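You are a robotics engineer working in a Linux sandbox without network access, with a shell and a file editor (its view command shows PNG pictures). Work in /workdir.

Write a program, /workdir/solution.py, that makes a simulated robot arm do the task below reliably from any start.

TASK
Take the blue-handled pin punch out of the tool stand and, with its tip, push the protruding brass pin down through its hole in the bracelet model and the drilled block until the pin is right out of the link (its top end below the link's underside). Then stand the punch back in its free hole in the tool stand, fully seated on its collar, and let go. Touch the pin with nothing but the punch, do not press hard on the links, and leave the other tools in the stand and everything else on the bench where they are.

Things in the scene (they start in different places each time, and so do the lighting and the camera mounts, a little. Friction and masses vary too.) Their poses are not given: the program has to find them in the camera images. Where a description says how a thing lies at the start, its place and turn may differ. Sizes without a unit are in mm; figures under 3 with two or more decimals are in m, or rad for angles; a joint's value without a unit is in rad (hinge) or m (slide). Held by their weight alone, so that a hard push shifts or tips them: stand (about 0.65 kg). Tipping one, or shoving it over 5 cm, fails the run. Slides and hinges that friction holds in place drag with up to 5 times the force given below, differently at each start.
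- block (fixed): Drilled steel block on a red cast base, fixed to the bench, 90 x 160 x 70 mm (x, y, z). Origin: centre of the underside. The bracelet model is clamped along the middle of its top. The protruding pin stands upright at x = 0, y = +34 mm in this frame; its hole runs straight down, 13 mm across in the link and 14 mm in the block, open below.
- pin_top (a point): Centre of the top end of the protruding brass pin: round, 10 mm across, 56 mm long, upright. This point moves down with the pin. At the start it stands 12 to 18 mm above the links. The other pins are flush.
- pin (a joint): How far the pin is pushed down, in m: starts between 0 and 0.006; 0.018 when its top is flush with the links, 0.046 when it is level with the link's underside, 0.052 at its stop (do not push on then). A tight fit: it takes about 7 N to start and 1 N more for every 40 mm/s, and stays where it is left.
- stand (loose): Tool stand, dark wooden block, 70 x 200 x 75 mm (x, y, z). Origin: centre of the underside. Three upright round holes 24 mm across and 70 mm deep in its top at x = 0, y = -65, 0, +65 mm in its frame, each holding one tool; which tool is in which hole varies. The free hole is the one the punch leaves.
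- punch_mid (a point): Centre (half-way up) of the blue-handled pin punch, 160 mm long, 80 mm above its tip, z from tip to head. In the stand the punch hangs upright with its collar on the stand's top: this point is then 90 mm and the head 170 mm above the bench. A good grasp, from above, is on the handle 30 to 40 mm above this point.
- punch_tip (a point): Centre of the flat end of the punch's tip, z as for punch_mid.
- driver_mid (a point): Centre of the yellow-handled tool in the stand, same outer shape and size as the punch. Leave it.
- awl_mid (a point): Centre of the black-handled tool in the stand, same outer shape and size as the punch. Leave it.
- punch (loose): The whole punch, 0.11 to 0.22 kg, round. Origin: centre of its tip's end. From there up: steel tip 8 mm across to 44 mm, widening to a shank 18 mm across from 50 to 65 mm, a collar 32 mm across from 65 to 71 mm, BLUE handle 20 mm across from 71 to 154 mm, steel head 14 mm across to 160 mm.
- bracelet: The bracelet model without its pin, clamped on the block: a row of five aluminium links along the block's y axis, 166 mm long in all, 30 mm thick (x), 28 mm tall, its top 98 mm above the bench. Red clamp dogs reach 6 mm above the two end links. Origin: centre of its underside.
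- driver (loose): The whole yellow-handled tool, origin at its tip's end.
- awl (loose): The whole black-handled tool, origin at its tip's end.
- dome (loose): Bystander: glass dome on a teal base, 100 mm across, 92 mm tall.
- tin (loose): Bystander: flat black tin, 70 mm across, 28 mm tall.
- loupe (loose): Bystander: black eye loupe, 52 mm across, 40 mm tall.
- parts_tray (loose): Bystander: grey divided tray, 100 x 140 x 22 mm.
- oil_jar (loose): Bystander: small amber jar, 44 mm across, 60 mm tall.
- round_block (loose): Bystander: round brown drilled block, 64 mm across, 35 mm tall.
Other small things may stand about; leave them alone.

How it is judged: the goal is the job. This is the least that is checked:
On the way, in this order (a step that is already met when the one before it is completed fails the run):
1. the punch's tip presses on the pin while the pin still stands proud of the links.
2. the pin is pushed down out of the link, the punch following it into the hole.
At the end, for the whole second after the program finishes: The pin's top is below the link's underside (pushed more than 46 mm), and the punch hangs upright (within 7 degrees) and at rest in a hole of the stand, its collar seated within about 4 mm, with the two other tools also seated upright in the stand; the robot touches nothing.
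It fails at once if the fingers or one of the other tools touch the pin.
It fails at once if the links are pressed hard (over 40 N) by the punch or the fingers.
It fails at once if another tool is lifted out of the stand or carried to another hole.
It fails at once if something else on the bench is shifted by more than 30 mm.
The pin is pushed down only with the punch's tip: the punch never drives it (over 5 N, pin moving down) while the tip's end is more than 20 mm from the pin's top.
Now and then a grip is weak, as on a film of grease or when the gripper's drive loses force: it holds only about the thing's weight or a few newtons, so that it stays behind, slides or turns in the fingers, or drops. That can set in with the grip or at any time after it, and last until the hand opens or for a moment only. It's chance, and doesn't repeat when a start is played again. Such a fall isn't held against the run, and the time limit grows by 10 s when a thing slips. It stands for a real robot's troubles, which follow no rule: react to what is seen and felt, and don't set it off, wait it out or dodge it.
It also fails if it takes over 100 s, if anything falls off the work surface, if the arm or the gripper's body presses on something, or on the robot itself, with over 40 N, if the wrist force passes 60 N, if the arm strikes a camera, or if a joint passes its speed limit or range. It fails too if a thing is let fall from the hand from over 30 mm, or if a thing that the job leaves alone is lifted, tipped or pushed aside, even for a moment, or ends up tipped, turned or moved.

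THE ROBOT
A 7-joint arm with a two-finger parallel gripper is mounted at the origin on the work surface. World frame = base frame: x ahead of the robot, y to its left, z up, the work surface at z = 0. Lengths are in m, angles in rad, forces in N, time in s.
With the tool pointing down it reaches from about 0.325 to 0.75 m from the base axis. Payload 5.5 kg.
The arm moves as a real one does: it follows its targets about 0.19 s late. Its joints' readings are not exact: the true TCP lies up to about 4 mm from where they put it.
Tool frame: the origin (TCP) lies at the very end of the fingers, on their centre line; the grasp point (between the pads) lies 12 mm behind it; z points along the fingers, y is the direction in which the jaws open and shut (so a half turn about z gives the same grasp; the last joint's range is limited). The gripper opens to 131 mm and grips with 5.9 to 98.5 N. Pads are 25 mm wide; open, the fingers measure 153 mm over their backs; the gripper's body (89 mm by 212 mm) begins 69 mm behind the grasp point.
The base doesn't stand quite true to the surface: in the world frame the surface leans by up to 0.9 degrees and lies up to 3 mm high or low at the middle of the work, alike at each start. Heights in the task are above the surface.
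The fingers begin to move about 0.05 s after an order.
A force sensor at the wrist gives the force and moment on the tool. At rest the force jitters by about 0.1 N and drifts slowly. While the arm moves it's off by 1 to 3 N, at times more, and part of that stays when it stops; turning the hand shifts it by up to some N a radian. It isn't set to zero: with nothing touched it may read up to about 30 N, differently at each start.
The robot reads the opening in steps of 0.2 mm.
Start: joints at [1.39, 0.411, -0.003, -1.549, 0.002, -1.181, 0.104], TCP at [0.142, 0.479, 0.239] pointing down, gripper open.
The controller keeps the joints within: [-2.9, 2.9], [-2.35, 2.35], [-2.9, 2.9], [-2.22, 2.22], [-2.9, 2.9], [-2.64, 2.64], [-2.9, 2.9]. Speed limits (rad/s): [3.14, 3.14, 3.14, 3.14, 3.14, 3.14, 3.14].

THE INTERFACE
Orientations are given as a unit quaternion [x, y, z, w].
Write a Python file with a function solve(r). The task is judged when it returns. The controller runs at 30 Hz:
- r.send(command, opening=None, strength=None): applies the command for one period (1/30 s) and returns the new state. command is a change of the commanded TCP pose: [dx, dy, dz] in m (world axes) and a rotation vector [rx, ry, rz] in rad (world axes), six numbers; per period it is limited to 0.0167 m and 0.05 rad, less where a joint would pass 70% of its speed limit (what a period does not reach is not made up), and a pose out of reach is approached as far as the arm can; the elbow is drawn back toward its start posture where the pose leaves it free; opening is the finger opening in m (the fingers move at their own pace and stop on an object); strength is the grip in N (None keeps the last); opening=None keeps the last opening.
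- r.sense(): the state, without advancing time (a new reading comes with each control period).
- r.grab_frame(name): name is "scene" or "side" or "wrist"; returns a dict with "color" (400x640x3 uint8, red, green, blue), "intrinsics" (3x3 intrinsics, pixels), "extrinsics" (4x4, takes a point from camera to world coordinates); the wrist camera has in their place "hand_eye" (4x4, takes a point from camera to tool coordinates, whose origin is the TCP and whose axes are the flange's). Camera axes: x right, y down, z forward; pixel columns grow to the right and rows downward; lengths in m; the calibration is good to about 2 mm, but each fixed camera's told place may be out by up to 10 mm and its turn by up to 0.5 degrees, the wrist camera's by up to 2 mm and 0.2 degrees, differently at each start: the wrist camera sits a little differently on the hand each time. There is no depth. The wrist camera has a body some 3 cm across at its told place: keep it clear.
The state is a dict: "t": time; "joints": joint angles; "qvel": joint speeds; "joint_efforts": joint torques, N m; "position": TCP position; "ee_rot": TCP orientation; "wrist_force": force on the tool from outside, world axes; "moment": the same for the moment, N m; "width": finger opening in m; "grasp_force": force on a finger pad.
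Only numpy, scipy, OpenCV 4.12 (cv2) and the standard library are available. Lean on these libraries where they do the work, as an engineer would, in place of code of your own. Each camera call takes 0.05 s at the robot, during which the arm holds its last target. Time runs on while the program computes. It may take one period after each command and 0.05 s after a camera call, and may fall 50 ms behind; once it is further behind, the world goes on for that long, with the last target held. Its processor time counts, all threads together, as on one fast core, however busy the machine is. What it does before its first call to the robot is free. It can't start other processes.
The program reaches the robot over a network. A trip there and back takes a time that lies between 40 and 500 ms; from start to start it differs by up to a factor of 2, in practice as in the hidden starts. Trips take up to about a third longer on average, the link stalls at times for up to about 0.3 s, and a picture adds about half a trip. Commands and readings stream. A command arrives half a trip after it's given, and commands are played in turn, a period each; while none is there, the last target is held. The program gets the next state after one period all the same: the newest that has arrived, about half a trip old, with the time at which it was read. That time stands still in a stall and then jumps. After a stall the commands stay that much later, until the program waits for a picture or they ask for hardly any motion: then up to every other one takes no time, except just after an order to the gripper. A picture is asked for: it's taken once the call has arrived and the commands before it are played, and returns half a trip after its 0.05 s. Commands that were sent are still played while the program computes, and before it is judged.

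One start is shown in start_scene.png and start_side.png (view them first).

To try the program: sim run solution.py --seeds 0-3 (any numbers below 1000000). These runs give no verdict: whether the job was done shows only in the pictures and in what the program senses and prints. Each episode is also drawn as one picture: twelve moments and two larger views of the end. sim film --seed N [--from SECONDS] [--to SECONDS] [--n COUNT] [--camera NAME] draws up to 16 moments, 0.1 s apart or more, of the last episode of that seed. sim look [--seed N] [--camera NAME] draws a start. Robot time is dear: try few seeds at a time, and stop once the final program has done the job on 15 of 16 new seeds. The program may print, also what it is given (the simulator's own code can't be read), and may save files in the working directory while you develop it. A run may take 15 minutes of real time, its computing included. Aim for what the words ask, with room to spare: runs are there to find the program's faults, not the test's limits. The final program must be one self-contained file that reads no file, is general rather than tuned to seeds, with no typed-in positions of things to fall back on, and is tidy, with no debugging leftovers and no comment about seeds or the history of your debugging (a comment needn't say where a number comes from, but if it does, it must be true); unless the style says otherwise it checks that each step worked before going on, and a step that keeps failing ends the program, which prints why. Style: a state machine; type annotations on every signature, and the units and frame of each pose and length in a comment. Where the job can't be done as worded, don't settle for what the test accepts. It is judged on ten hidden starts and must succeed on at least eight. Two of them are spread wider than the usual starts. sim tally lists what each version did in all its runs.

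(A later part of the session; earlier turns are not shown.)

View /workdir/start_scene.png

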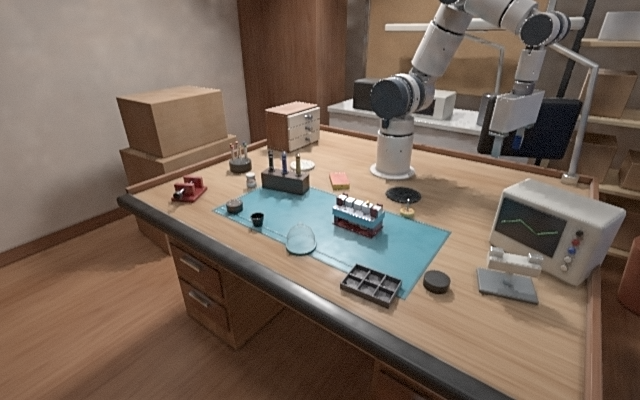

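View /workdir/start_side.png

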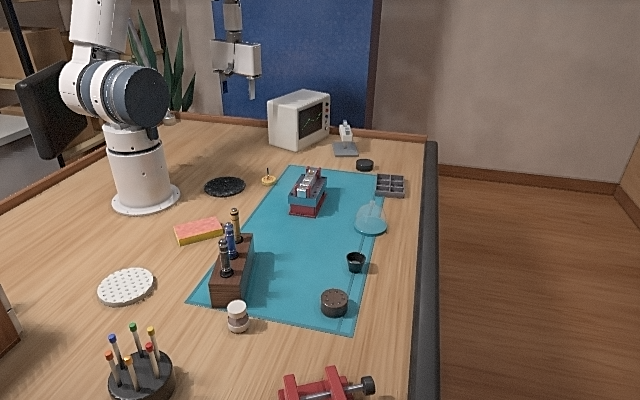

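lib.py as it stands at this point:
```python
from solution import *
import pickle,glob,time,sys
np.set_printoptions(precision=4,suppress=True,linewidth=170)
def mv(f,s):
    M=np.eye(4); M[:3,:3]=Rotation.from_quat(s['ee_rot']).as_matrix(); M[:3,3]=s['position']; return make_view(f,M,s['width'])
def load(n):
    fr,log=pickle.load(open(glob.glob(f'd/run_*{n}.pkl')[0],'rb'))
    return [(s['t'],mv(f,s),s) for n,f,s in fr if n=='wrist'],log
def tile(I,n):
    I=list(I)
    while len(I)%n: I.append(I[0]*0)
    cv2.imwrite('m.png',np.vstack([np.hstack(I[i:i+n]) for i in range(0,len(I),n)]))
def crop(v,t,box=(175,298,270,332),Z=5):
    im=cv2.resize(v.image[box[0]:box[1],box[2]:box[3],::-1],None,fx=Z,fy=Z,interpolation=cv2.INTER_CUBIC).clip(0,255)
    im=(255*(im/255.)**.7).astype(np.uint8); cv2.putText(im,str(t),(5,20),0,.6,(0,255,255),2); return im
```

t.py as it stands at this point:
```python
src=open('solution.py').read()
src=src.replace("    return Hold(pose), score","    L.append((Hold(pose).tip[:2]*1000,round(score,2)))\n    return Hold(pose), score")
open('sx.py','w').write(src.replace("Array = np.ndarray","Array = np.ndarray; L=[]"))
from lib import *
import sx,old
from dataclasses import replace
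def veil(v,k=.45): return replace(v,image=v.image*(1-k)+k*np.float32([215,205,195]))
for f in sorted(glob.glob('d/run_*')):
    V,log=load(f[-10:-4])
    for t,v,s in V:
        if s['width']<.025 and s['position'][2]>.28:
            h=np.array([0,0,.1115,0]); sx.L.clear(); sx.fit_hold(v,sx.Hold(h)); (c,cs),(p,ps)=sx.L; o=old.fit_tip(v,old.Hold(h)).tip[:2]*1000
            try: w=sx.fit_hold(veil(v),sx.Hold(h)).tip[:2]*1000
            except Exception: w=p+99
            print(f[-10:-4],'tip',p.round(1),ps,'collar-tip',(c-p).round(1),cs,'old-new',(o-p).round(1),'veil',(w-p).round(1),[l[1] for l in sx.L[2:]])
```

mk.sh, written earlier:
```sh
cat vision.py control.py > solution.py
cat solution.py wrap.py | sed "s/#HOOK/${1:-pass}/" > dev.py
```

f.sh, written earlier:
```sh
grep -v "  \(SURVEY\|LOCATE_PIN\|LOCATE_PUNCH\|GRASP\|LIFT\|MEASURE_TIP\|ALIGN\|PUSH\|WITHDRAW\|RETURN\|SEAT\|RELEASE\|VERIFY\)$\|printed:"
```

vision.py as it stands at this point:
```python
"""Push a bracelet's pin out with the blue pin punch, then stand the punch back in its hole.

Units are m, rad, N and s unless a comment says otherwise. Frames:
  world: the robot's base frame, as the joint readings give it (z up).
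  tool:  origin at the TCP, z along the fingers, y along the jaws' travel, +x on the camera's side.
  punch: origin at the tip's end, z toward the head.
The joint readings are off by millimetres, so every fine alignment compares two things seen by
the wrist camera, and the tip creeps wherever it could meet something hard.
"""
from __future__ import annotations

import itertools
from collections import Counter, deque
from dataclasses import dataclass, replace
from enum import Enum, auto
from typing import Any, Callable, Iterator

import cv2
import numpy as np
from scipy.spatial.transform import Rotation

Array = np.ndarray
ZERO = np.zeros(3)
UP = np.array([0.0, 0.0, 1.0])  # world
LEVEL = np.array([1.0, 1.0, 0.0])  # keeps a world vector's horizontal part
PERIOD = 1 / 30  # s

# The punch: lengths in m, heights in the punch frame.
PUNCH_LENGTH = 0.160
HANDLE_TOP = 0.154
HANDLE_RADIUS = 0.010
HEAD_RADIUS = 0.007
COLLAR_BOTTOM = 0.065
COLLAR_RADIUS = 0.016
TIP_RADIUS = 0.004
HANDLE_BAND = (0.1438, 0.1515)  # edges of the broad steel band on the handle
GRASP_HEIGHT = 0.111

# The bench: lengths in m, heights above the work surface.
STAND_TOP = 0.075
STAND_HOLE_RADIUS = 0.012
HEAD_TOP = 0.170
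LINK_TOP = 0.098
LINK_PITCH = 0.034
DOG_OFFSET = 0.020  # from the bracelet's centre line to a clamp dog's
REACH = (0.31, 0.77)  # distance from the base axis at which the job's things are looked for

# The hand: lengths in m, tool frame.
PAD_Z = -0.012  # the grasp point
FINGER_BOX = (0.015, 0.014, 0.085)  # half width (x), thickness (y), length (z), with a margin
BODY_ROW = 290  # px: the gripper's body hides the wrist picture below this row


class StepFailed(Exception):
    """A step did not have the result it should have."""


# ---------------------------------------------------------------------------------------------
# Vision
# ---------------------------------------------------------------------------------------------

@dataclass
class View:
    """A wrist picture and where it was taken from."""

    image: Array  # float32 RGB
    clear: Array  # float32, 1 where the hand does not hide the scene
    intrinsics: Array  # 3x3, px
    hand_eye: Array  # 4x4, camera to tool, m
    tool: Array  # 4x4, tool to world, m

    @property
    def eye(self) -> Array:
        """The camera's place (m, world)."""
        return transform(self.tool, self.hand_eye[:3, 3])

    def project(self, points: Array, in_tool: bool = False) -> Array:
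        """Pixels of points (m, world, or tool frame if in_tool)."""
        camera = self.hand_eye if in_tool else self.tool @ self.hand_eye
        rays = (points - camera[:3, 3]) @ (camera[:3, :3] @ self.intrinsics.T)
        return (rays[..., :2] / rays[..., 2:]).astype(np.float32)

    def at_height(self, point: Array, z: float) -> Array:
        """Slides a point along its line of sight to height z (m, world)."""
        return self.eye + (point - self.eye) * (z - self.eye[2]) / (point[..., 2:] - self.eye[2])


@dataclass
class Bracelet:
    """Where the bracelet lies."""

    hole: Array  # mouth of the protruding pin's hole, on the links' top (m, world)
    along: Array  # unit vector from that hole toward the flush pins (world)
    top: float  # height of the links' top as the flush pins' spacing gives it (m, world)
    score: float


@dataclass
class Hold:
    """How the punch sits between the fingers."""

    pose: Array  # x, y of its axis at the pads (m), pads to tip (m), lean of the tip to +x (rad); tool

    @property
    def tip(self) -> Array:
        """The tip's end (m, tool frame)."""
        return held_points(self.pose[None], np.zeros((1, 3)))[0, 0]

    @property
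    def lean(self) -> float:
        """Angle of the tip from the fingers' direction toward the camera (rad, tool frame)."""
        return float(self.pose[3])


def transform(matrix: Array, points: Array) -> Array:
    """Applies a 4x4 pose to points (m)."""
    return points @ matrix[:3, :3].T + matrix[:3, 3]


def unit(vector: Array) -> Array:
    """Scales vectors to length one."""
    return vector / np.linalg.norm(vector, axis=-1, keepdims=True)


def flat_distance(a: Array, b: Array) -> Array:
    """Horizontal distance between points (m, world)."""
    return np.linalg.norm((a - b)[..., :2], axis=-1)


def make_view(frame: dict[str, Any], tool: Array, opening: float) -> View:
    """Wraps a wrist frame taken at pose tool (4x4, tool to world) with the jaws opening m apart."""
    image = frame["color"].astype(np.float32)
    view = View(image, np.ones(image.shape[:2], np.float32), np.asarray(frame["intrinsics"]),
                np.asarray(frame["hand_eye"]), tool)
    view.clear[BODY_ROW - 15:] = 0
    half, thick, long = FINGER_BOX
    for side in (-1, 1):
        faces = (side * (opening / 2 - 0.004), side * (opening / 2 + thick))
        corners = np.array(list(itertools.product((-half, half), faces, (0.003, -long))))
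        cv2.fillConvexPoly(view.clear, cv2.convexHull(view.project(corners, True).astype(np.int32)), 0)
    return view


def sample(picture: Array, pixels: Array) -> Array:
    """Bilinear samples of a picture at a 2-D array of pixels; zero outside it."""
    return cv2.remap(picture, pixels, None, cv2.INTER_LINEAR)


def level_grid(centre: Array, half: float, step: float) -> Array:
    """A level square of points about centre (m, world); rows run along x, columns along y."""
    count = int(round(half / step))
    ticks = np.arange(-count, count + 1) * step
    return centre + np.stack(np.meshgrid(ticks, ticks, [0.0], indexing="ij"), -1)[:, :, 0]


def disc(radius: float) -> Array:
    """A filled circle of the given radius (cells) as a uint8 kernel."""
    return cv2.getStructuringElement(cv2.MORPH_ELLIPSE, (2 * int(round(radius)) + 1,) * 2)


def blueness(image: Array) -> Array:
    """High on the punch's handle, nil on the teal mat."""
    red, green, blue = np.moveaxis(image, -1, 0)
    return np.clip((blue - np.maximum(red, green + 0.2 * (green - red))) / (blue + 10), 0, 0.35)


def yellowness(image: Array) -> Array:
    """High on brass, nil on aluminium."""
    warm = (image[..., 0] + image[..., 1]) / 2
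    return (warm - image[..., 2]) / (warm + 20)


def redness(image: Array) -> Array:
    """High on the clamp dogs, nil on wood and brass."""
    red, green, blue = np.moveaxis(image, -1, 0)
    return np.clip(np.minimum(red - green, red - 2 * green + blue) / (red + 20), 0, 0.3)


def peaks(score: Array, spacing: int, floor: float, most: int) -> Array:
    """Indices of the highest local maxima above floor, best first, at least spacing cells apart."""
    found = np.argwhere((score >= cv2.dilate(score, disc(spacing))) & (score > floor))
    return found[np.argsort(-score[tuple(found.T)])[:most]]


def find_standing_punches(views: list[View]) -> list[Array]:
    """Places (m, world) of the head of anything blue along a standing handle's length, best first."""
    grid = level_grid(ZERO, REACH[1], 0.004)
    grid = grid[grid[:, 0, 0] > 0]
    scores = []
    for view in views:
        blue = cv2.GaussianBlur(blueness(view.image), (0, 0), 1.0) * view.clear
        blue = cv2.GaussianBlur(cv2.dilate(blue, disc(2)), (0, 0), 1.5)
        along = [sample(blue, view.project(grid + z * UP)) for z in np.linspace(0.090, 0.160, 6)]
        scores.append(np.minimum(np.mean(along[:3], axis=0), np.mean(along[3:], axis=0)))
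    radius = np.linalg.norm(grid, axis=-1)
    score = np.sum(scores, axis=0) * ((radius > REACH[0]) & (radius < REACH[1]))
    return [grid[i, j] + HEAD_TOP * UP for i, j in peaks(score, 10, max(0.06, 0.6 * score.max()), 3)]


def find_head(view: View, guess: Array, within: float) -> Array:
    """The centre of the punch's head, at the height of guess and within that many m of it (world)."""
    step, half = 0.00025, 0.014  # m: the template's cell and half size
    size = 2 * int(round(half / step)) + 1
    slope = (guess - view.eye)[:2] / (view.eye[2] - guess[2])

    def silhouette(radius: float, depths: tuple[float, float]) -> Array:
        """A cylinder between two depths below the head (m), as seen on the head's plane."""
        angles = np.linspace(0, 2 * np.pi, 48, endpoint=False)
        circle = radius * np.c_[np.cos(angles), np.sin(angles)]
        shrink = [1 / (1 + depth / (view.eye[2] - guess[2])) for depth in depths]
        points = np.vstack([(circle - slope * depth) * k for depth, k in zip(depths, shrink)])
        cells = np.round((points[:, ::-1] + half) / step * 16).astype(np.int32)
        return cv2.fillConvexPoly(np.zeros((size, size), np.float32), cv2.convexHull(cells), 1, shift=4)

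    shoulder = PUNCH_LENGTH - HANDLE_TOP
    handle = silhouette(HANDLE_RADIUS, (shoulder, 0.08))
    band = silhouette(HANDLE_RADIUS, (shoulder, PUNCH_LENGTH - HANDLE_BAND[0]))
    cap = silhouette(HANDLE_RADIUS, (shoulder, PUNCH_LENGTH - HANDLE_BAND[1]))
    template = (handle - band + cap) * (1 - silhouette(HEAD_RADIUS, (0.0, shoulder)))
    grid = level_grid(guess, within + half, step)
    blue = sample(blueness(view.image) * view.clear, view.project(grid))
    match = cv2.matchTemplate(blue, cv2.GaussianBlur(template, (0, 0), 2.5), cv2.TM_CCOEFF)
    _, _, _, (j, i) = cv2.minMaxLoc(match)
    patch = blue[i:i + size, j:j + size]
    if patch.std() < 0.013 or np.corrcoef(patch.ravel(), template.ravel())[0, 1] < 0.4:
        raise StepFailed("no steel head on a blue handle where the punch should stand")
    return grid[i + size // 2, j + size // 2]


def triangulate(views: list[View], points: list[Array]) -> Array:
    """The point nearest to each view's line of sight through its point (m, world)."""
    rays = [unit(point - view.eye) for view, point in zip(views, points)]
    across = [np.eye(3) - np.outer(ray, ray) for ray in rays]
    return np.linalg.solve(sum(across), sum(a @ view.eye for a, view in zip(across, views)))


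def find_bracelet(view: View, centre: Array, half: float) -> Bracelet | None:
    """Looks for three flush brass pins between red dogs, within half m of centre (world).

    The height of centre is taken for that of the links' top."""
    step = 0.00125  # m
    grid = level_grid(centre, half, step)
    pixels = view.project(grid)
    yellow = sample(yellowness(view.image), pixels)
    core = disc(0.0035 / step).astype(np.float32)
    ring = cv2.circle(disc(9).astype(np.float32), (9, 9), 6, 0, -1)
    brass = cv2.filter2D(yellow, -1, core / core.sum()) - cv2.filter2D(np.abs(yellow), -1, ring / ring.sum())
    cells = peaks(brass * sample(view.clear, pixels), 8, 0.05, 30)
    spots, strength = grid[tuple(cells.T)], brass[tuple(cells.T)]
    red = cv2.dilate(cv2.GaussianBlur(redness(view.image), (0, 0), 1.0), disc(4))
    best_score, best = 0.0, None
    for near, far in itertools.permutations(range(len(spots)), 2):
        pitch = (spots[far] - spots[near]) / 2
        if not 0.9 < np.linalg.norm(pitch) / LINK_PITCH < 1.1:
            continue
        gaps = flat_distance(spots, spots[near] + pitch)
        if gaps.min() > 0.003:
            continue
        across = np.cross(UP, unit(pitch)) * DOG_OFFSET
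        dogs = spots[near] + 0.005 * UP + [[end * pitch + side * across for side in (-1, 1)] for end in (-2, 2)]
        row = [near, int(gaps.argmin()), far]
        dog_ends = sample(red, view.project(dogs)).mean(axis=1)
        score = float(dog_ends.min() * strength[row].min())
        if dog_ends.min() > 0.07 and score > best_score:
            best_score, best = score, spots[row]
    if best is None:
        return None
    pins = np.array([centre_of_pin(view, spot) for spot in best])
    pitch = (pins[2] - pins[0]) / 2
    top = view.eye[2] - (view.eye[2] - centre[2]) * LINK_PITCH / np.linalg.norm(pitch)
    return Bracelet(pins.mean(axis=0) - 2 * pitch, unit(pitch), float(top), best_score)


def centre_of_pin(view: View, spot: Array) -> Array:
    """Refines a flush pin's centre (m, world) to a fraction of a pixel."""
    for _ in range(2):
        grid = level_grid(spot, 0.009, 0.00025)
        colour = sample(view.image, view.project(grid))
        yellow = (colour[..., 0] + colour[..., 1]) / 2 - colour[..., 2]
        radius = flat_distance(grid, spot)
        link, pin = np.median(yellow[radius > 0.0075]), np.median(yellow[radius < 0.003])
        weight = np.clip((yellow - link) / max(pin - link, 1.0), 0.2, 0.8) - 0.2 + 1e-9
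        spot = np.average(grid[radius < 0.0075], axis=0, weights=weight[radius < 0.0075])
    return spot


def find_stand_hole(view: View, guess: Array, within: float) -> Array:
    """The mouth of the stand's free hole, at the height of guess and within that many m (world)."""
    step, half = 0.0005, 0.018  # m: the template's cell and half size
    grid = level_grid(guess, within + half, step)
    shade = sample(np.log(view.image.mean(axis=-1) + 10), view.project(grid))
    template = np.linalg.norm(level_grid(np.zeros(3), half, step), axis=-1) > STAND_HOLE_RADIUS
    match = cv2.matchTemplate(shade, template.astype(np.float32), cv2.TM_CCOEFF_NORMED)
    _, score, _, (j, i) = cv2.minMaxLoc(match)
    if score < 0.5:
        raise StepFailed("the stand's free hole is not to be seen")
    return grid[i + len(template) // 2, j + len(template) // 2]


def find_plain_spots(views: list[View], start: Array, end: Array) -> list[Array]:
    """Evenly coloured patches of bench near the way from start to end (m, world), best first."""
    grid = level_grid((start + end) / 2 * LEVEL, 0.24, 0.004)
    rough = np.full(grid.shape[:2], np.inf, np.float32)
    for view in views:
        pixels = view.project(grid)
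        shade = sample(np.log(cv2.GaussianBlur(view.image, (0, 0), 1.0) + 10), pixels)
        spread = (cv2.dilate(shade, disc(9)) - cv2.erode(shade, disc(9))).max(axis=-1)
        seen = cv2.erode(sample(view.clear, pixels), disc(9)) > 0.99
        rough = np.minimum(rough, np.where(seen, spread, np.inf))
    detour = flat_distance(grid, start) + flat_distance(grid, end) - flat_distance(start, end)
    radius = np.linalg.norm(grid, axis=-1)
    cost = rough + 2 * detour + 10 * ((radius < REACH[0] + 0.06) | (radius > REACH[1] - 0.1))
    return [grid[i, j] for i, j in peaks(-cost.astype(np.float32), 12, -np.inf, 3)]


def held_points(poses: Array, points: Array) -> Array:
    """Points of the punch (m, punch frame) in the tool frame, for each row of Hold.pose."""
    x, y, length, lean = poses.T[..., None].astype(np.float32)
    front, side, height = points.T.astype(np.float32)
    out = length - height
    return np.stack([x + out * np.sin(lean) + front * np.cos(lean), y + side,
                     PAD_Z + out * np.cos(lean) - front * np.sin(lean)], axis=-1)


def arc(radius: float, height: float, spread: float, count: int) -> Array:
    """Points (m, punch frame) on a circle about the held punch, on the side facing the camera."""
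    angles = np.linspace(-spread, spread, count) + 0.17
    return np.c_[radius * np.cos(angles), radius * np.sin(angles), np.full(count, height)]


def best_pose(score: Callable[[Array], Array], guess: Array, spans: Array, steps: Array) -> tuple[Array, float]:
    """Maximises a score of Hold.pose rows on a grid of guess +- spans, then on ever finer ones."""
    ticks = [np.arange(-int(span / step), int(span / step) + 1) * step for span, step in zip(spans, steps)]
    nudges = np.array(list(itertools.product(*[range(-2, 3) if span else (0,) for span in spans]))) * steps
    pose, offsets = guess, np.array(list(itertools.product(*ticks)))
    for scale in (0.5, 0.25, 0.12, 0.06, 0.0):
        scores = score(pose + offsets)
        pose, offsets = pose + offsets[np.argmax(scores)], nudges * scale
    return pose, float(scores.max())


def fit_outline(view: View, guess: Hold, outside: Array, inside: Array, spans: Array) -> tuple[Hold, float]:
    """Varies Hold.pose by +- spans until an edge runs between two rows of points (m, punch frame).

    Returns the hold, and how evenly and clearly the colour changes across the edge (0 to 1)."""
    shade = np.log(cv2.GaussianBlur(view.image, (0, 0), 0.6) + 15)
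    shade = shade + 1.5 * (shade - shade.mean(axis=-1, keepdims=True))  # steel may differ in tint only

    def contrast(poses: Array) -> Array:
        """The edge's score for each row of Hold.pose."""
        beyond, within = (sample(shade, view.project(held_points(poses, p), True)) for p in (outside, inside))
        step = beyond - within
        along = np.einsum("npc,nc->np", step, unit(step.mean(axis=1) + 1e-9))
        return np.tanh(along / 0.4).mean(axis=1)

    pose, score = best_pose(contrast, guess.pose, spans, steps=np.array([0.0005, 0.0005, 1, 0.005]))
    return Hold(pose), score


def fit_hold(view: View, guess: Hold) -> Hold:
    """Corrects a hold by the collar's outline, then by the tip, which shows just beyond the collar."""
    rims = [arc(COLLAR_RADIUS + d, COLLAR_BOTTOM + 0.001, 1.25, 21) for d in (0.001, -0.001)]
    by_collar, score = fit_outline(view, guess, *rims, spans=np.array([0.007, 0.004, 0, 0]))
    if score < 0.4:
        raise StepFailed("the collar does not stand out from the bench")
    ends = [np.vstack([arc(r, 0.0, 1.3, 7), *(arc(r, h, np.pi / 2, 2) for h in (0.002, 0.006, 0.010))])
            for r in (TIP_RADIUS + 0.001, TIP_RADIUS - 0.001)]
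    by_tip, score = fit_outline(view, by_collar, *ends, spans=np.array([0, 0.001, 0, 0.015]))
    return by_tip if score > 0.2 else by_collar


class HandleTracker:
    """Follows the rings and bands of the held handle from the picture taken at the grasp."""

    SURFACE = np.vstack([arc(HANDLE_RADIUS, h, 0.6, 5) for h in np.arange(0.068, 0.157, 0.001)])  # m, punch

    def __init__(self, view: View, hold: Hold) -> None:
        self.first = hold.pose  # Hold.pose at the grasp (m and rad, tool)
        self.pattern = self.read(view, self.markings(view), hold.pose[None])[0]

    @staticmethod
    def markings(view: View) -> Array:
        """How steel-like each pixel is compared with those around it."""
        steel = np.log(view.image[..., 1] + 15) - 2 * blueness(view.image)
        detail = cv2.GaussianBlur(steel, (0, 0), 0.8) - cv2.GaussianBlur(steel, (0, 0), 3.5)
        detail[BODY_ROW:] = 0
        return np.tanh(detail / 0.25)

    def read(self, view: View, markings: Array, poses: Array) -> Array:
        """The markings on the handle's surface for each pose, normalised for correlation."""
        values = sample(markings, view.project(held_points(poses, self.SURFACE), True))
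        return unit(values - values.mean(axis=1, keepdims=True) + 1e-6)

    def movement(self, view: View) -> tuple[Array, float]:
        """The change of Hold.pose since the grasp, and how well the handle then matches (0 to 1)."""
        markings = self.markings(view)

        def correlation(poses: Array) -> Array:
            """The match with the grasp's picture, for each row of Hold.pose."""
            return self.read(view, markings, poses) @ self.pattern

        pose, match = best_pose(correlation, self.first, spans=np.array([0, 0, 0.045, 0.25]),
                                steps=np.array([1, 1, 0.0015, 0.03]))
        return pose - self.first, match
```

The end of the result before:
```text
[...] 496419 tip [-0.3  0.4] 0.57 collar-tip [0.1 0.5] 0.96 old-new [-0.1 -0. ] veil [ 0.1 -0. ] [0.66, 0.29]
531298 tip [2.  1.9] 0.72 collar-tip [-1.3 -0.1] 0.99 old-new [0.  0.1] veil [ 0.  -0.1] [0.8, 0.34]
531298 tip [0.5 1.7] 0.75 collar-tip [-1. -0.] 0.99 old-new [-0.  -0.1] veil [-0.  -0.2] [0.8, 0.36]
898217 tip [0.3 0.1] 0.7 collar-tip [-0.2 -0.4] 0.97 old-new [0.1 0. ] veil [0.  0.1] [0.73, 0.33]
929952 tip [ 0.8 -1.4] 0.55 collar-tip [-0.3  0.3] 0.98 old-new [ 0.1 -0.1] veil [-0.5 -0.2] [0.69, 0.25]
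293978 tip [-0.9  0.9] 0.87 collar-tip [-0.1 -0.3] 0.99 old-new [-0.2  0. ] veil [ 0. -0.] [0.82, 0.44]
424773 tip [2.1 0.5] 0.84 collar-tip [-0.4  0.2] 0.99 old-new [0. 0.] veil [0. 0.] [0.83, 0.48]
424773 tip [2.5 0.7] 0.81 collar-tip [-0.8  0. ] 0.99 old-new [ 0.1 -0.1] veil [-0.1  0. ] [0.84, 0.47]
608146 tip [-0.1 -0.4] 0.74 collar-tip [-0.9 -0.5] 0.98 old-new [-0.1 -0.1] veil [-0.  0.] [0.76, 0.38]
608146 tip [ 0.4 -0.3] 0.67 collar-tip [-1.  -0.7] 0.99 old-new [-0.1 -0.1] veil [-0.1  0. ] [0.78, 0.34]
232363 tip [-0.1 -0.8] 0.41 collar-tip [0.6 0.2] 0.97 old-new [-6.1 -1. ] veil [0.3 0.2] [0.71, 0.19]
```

```bash
cd /workdir; sed -i 's/COLLAR_BOTTOM + 0.001, 1.25/COLLAR_BOTTOM + 0.002, 1.25/' vision.py; sh mk.sh; sim run dev.py --seeds 202,207 | sh f.sh; cat > t.py <<'E'
from lib import *
for f in sorted(glob.glob('d/run_*'))[-2:]:
    V,log=load(f[-10:-4]); T=np.array([s['t'] for c,k,s in log]); F=np.array([s['wrist_force'] for c,k,s in log]); F-=np.median(F[T>15],0)
    i=np.linalg.norm(F,axis=1).argmax(); print(f,T[i],F[i])
    if np.linalg.norm(F[i])>16:
        for j in range(i-36,i+12,3): s=log[j][2]; print(round(T[j],1),(s['position']*1000).round(1),F[j].round(1),round(s['grasp_force']))
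E
python3 t.py
```

```text
seed 202: ran (49.39 s, 0.3 s of it while the program computed)
  peaks (forces smoothed over 0.04 s; joint_speed as a share of its limit): {'wrist_N': 10.88, 'joint_speed': 0.29}
       DEV rim [ 0.4 -0.1] load 12.5
     35.8 s  the pin is down to -32 mm from the links' top
       DEV rim [-0.1 -2.5] load 0.4
     48.0 s  DONE
    DEV head [ 0.5166 -0.1692  0.1748] hole [0.5056 0.26   0.0968] along [ 0.2135 -0.9769  0.    ] trip 0.20553333333333323
    d/run_1799225352995.pkl
seed 207: ran (51.13 s)
  peaks (forces smoothed over 0.04 s; joint_speed as a share of its limit): {'wrist_N': 10.73, 'joint_speed': 0.29}
       DEV rim [ 0.4 -0.1] load 12.6
     37.0 s  the pin is down to -33 mm from the links' top
       DEV rim [ 0.9 -0.4] load 0.4
     49.7 s  DONE
    DEV head [ 0.4697 -0.2453  0.1754] hole [0.5283 0.1855 0.0988] along [-0.1156 -0.9933  0.    ] trip 0.25560000000000166
    d/run_1799225354224.pkl
seed 202 drawn, picture: /workdir/pics/film_43_202.png
seed 207 drawn, picture: /workdir/pics/film_43_207.png
2 run
d/run_1799225352995.pkl 30.4 [-2.1498 -0.2265 12.1578]
d/run_1799225354224.pkl 31.275 [-2.0483  0.1693 12.3334]
```

```bash
cd /workdir; sh mk.sh; awk 'length>120' solution.py; md5sum solution.py; sim run solution.py --seeds 300-307 | sh f.sh
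```

```text
d2aa0efbb98a28893b8c90bf71c3f430  solution.py
seed 300: ran (50.43 s, 0.25 s of it while the program computed)
  peaks (forces smoothed over 0.04 s; joint_speed as a share of its limit): {'wrist_N': 11.46, 'joint_speed': 0.29}
     35.3 s  the pin is down to -32 mm from the links' top
     49.0 s  DONE
seed 301: ran (64.33 s, 0.3 s of it while the program computed)
  peaks (forces smoothed over 0.04 s; joint_speed as a share of its limit): {'wrist_N': 10.76, 'joint_speed': 0.29}
     22.7 s  ALIGN failed: the grip has fallen to 48 N
     51.0 s  the pin is down to -32 mm from the links' top
     62.9 s  DONE
seed 302: ran (50.93 s, 0.17 s of it while the program computed)
  peaks (forces smoothed over 0.04 s; joint_speed as a share of its limit): {'wrist_N': 17.01, 'joint_speed': 0.29}
     36.6 s  the pin is down to -33 mm from the links' top
     49.5 s  DONE
seed 303: ran (47.76 s, 0.25 s of it while the program computed)
  peaks (forces smoothed over 0.04 s; joint_speed as a share of its limit): {'wrist_N': 10.95, 'joint_speed': 0.29}
     34.4 s  the pin is down to -32 mm from the links' top
     46.3 s  DONE
seed 304: ran (51.15 s, 0.24 s of it while the program computed)
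  peaks (forces smoothed over 0.04 s; joint_speed as a share of its limit): {'wrist_N': 11.08, 'joint_speed': 0.34}
     36.8 s  the pin is down to -32 mm from the links' top
     49.7 s  DONE
seed 305: ran (48.95 s, 0.4 s of it while the program computed)
  peaks (forces smoothed over 0.04 s; joint_speed as a share of its limit): {'wrist_N': 11.45, 'joint_speed': 0.31}
     35.0 s  the pin is down to -33 mm from the links' top
     47.6 s  DONE
seed 306: ran (48.82 s, 0.39 s of it while the program computed)
  peaks (forces smoothed over 0.04 s; joint_speed as a share of its limit): {'wrist_N': 11.27, 'joint_speed': 0.29}
     35.1 s  the pin is down to -32 mm from the links' top
     47.4 s  DONE
seed 307: ran (49.6 s, 0.33 s of it while the program computed)
  peaks (forces smoothed over 0.04 s; joint_speed as a share of its limit): {'wrist_N': 10.84, 'joint_speed': 0.29}
     35.6 s  the pin is down to -33 mm from the links' top
     48.2 s  DONE
seed 300 drawn, picture: /workdir/pics/film_51_300.png
seed 301 drawn, picture: /workdir/pics/film_51_301.png
seed 302 drawn, picture: /workdir/pics/film_51_302.png
seed 303 drawn, picture: /workdir/pics/film_51_303.png
seed 304 drawn, picture: /workdir/pics/film_51_304.png
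seed 305 drawn, picture: /workdir/pics/film_51_305.png
seed 306 drawn, picture: /workdir/pics/film_51_306.png
seed 307 drawn, picture: /workdir/pics/film_51_307.png
8 run
```

```bash
cd /workdir; sim run solution.py --seeds 308-315 | sh f.sh; python3 - <<'E'
import cv2,glob,numpy as np
I=[]
for s in range(300,316):
    im=cv2.imread(sorted(glob.glob(f'pics/film_*_{s}.png'))[-1])[675:]
    t=np.hstack([cv2.resize(im[60:330,:600],(480,216),interpolation=cv2.INTER_AREA)]) ; u=im[110:400,660:1140]
    t=np.vstack([t,u]); cv2.putText(t,str(s),(5,22),0,.8,(0,255,255),2); I.append(t)
for k in (0,1): cv2.imwrite(f'end{k}.png',np.vstack([np.hstack(I[i:i+4]) for i in (8*k,8*k+4)]))
E
```

```text
seed 308: ran (73.2 s, 0.37 s of it while the program computed)
  peaks (forces smoothed over 0.04 s; joint_speed as a share of its limit): {'wrist_N': 8.59, 'joint_speed': 0.32}
     25.6 s  ALIGN failed: the grip has fallen to 27 N
     29.2 s  the punch slid 4 mm and turned 0 degrees
     58.3 s  the pin is down to -32 mm from the links' top
     71.7 s  DONE
seed 309: ran (55.96 s, 0.35 s of it while the program computed)
  peaks (forces smoothed over 0.04 s; joint_speed as a share of its limit): {'wrist_N': 11.31, 'joint_speed': 0.3}
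     39.9 s  the pin is down to -32 mm from the links' top
     54.5 s  DONE
seed 310: ran (49.21 s, 0.23 s of it while the program computed)
  peaks (forces smoothed over 0.04 s; joint_speed as a share of its limit): {'wrist_N': 9.42, 'joint_speed': 0.29}
     35.6 s  the pin is down to -32 mm from the links' top
     47.8 s  DONE
seed 311: ran (54.62 s, 0.25 s of it while the program computed)
  peaks (forces smoothed over 0.04 s; joint_speed as a share of its limit): {'wrist_N': 11.28, 'joint_speed': 0.31}
     39.8 s  the pin is down to -33 mm from the links' top
     53.1 s  DONE
seed 312: ran (52.79 s, 0.35 s of it while the program computed)
  peaks (forces smoothed over 0.04 s; joint_speed as a share of its limit): {'wrist_N': 10.59, 'joint_speed': 0.29}
     38.1 s  the pin is down to -32 mm from the links' top
     51.4 s  DONE
seed 313: ran (47.46 s, 0.16 s of it while the program computed)
  peaks (forces smoothed over 0.04 s; joint_speed as a share of its limit): {'wrist_N': 10.48, 'joint_speed': 0.29}
     34.3 s  the pin is down to -32 mm from the links' top
     46.1 s  DONE
seed 314: ran (46.96 s, 0.15 s of it while the program computed)
  peaks (forces smoothed over 0.04 s; joint_speed as a share of its limit): {'wrist_N': 10.73, 'joint_speed': 0.32}
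     33.4 s  the pin is down to -32 mm from the links' top
     45.5 s  DONE
seed 315: ran (64.68 s, 0.28 s of it while the program computed)
  peaks (forces smoothed over 0.04 s; joint_speed as a share of its limit): {'wrist_N': 10.56, 'joint_speed': 0.29}
     21.4 s  MEASURE_TIP failed: the grip has fallen to 49 N
     23.0 s  the punch slid 4 mm and turned 0 degrees
     50.5 s  the pin is down to -32 mm from the links' top
     63.2 s  DONE
seed 308 drawn, picture: /workdir/pics/film_59_308.png
seed 309 drawn, picture: /workdir/pics/film_59_309.png
seed 310 drawn, picture: /workdir/pics/film_59_310.png
seed 311 drawn, picture: /workdir/pics/film_59_311.png
seed 312 drawn, picture: /workdir/pics/film_59_312.png
seed 313 drawn, picture: /workdir/pics/film_59_313.png
seed 314 drawn, picture: /workdir/pics/film_59_314.png
seed 315 drawn, picture: /workdir/pics/film_59_315.png
8 run
```

View /workdir/end0.png

View /workdir/end1.png

```bash
cd /workdir; md5sum solution.py; grep -n "DEV\|lambda\|seed\|open(" solution.py; sim tally | tail -40
```

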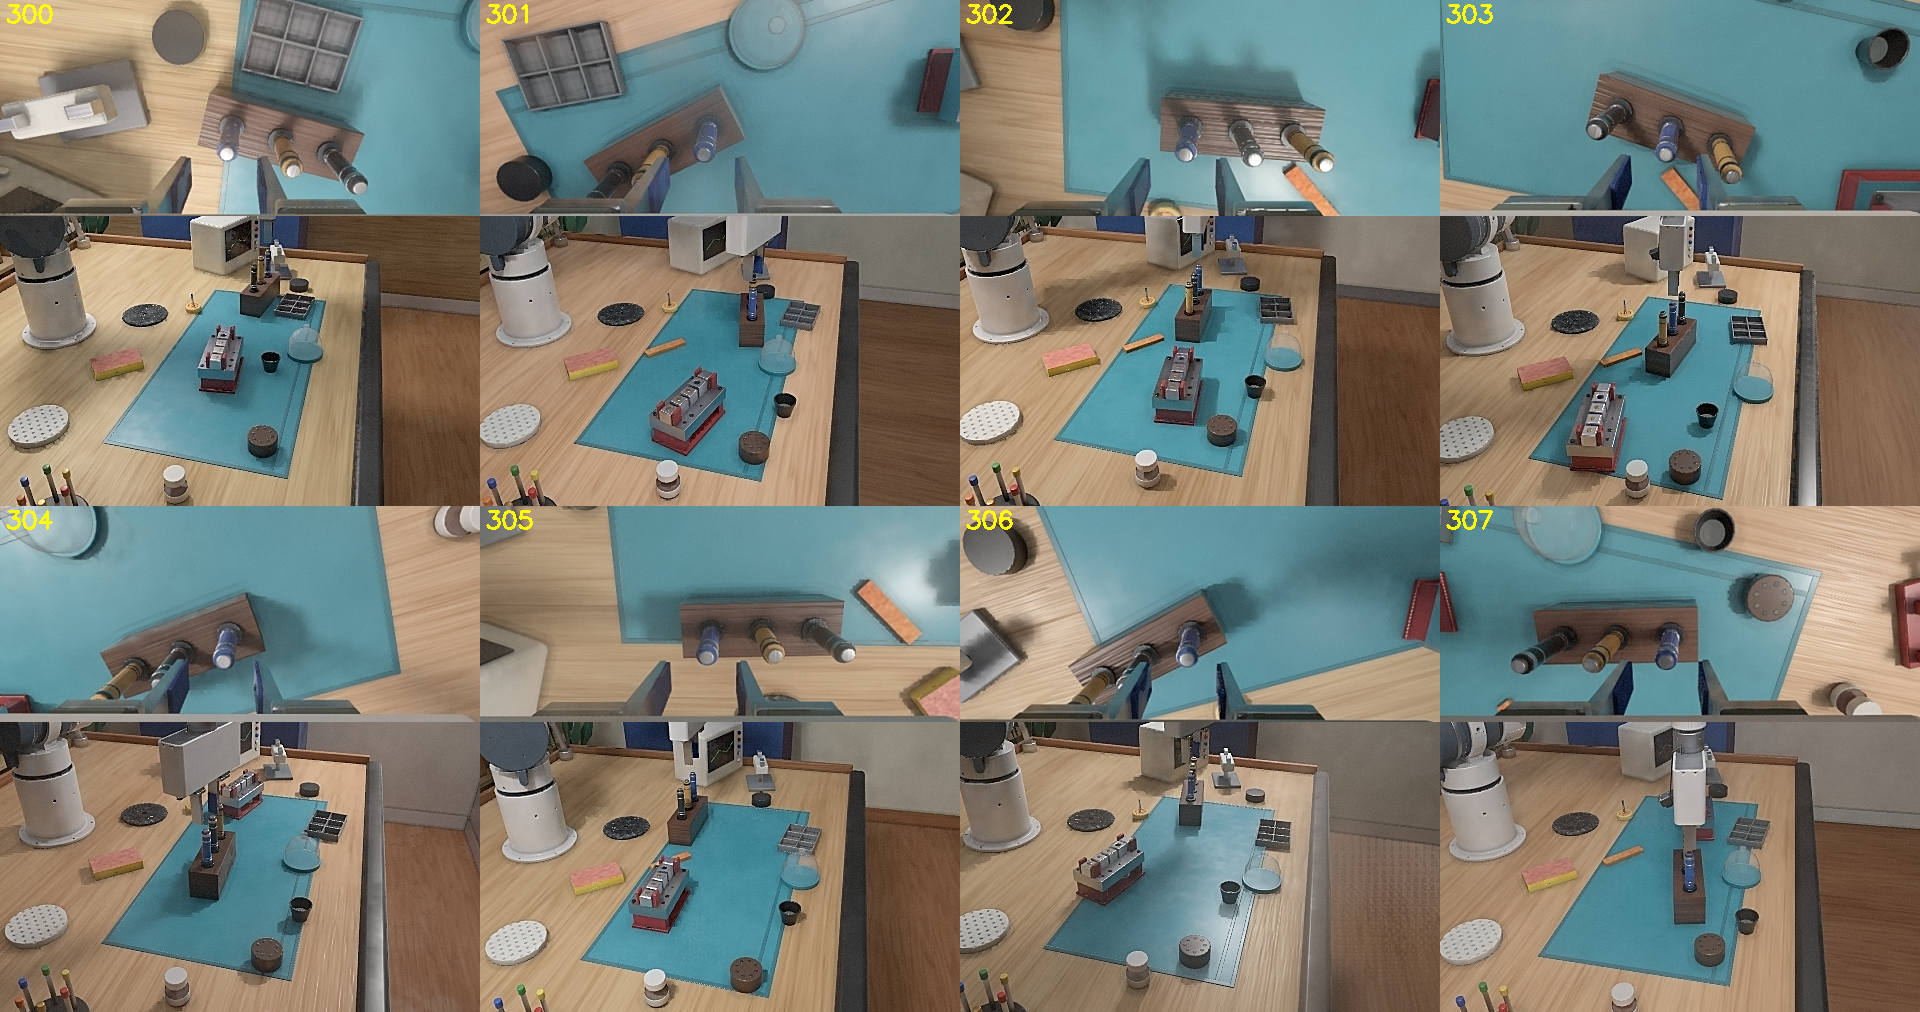

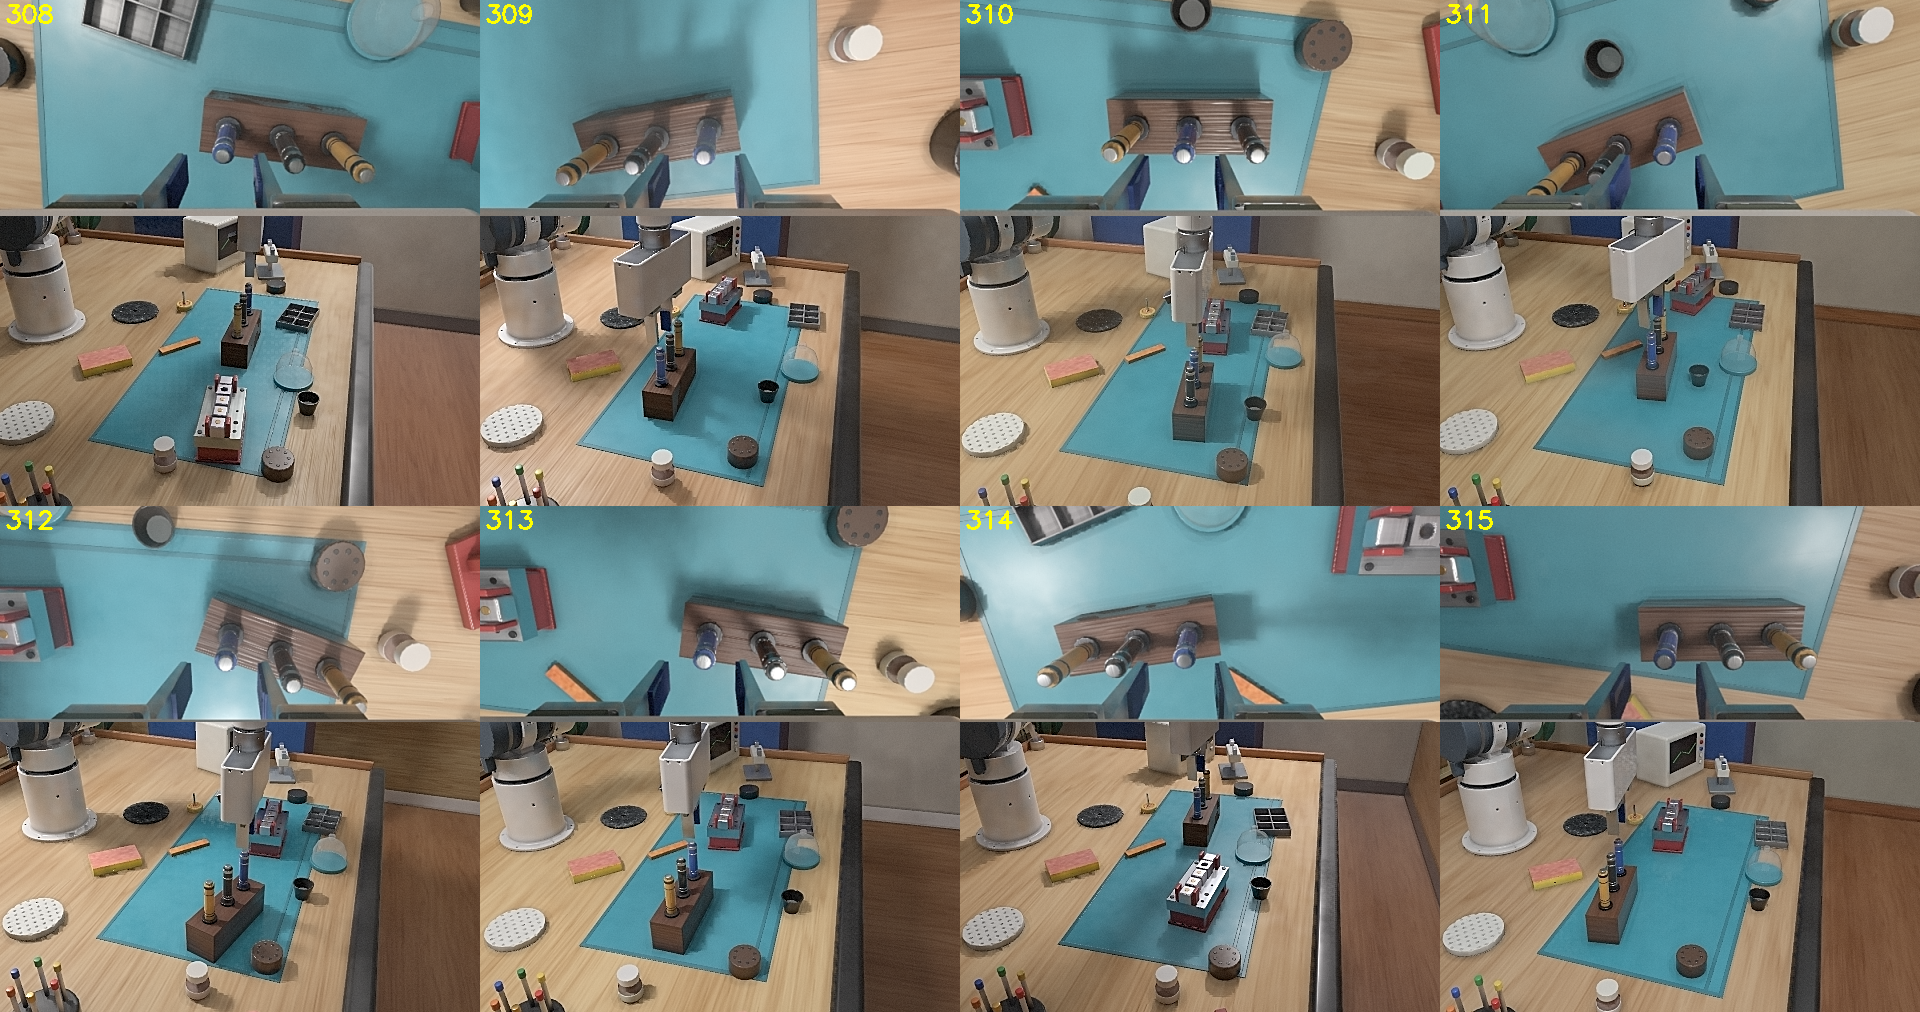

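```text
d2aa0efbb98a28893b8c90bf71c3f430  solution.py
versions 1-4: 8 runs
version 5, dev.py: 8 runs, on seeds 7-14; peak wrist force 35 N, highest fall 0 mm, largest shift of a thing to be left alone 2 mm
version 6, dev.py: 2 runs, on seeds 15-16; peak wrist force 11 N, highest fall 0 mm, largest shift of a thing to be left alone 3 mm
version 7, dev.py: 1 runs, on seeds 17; peak wrist force 17 N, highest fall 4 mm, largest shift of a thing to be left alone 4 mm
version 8, dev.py: 1 runs, on seeds 17; peak wrist force 11 N, highest fall 0 mm, largest shift of a thing to be left alone 2 mm
version 9, dev.py: 1 runs, on seeds 18; peak wrist force 10 N, highest fall 0 mm, largest shift of a thing to be left alone 6 mm
version 10, dev.py: 1 runs, on seeds 19; peak wrist force 27 N, highest fall 0 mm, largest shift of a thing to be left alone 2 mm
version 11, solution.py: 8 runs, on seeds 100-107; peak wrist force 11 N, highest fall 0 mm, largest shift of a thing to be left alone 2 mm
version 12, dev.py: 1 runs, on seeds 106; peak wrist force 3 N, highest fall 0 mm, largest shift of a thing to be left alone 0 mm
version 13, solution.py: 9 runs, on seeds 106,200-207; peak wrist force 64 N, highest fall 0 mm, largest shift of a thing to be left alone 2 mm
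version 14, dev.py: 1 runs, on seeds 207; peak wrist force 10 N, highest fall 0 mm, largest shift of a thing to be left alone 2 mm
version 15, dev.py: 2 runs, on seeds 202,207; peak wrist force 11 N, highest fall 0 mm, largest shift of a thing to be left alone 2 mm
version 16, solution.py as it stands: 16 runs, on seeds 300-315; peak wrist force 17 N, highest fall 0 mm, largest shift of a thing to be left alone 4 mm
```

```bash
cd /workdir; cat > t.py <<'E'
from lib import *
I=[]
for n in ('424773','352995','354224'):
    V,log=load(n); c=find_standing_punches([V[0][1],V[1][1]])[0];W=[x[1] for x in V[3:5]];h=triangulate(W,[find_head(v,c,.03) for v in W])
    g=level_grid(h-.095*UP,.16,.0005)
    near=[(t,v) for t,v,s in V[3:] if flat_distance(v.tool[:3,3],h)<.06]
    O=[sample(v.image,v.project(g)).mean(-1) for t,v in near]
    def ov(a,b): return np.dstack([a/np.median(a),b/np.median(b),b/np.median(b)])[::-1,::-1,::-1]*120
    I.append(ov((O[0]+O[1])/2,O[-1]).clip(0,255).astype(np.uint8))
    T=np.array([s['t'] for c_,k,s in log]);F=np.array([s['wrist_force'] for c_,k,s in log]);P=np.array([s['position'] for c_,k,s in log]);w=np.array([s['width'] for c_,k,s in log])
    m=(flat_distance(P,h)<.02)&(P[:,2]<.16); lat=np.linalg.norm((F-np.median(F[m],0))[:,:2],axis=1)*m
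    print(n,[(round(T[i],1),round(lat[i],1),round(P[i,2],3),round(w[i],3)) for i in np.argsort(-lat)[:8]])
tile(I,3)
E
python3 t.py
```

View /workdir/m.png

```text
424773 [(np.float64(42.4), np.float64(3.9), np.float64(0.112), np.float64(0.019)), (np.float64(42.5), np.float64(2.6), np.float64(0.113), np.float64(0.019)), (np.float64(19.2), np.float64(2.4), np.float64(0.112), np.float64(0.019)), (np.float64(19.2), np.float64(2.1), np.float64(0.112), np.float64(0.019)), (np.float64(42.4), np.float64(1.7), np.float64(0.112), np.float64(0.019)), (np.float64(19.2), np.float64(1.7), np.float64(0.113), np.float64(0.019)), (np.float64(19.2), np.float64(1.7), np.float64(0.113), np.float64(0.019)), (np.float64(42.5), np.float64(1.6), np.float64(0.113), np.float64(0.019))]
352995 [(np.float64(20.5), np.float64(2.4), np.float64(0.115), np.float64(0.019)), (np.float64(20.6), np.float64(1.5), np.float64(0.115), np.float64(0.019)), (np.float64(46.4), np.float64(1.5), np.float64(0.117), np.float64(0.05)), (np.float64(46.5), np.float64(1.4), np.float64(0.12), np.float64(0.05)), (np.float64(19.8), np.float64(1.2), np.float64(0.115), np.float64(0.019)), (np.float64(18.4), np.float64(1.1), np.float64(0.157), np.float64(0.05)), (np.float64(20.6), np.float64(1.1), np.float64(0.116), np.float64(0.019)), (np.float64(18.5), np.float64(1.1), np.float64(0.154), np.float64(0.05))]
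354224 [(np.float64(21.3), np.float64(4.1), np.float64(0.115), np.float64(0.019)), (np.float64(21.2), np.float64(2.4), np.float64(0.115), np.float64(0.019)), (np.float64(48.2), np.float64(1.5), np.float64(0.119), np.float64(0.05)), (np.float64(48.1), np.float64(1.3), np.float64(0.117), np.float64(0.05)), (np.float64(21.2), np.float64(1.1), np.float64(0.115), np.float64(0.019)), (np.float64(48.4), np.float64(1.1), np.float64(0.155), np.float64(0.05)), (np.float64(20.3), np.float64(1.0), np.float64(0.115), np.float64(0.019)), (np.float64(48.2), np.float64(1.0), np.float64(0.121), np.float64(0.05))]
```

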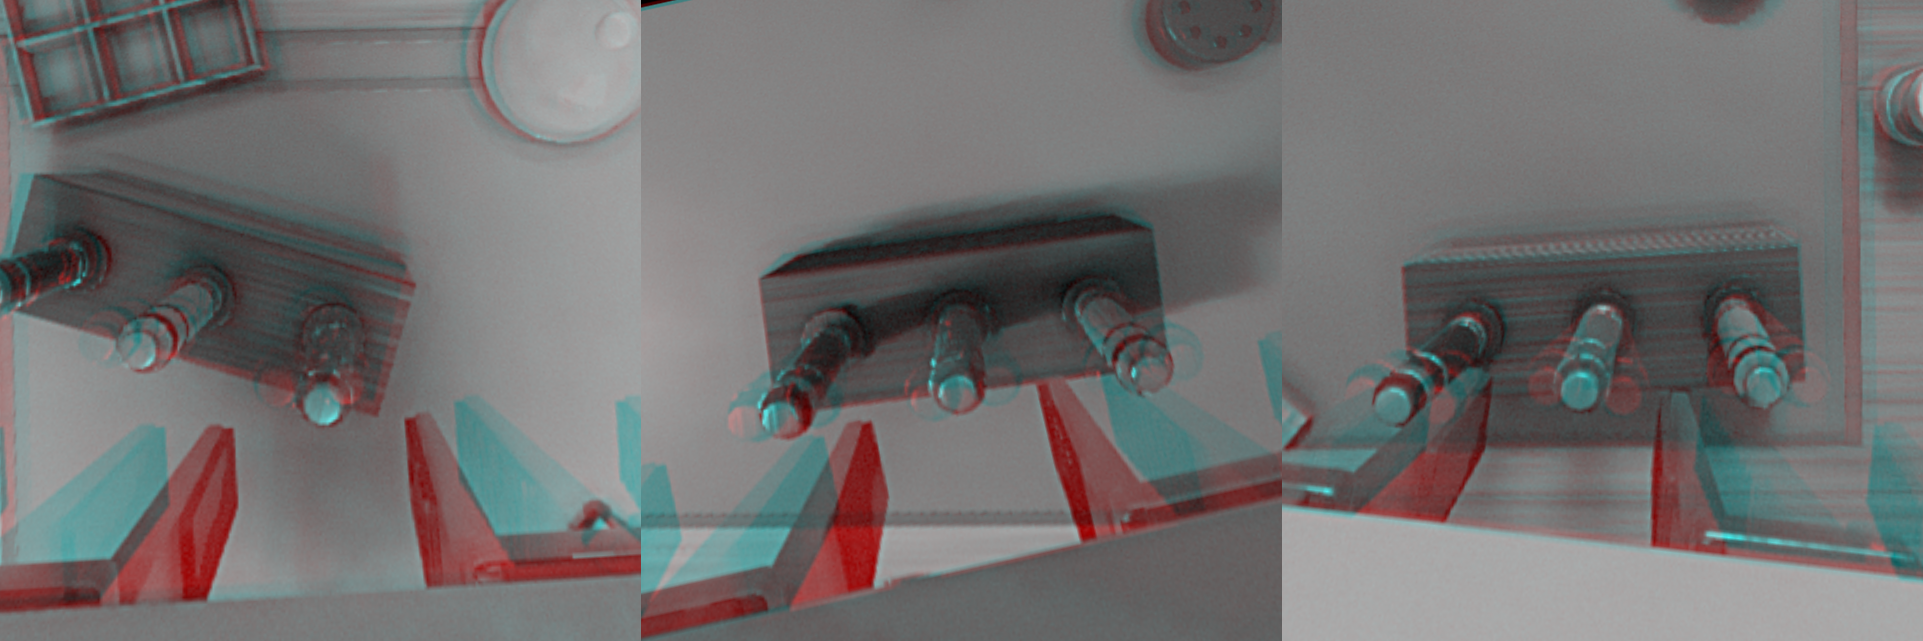

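```bash
cd /workdir; rm -rf d __pycache__ control.py vision.py wrap.py dev.py old.py sx.py lib.py t.py probe*.py mk.sh f.sh m.png end?.png; ls; md5sum solution.py
```

```text
pics
solution.py
start_scene.png
start_side.png
d2aa0efbb98a28893b8c90bf71c3f430  solution.py
```

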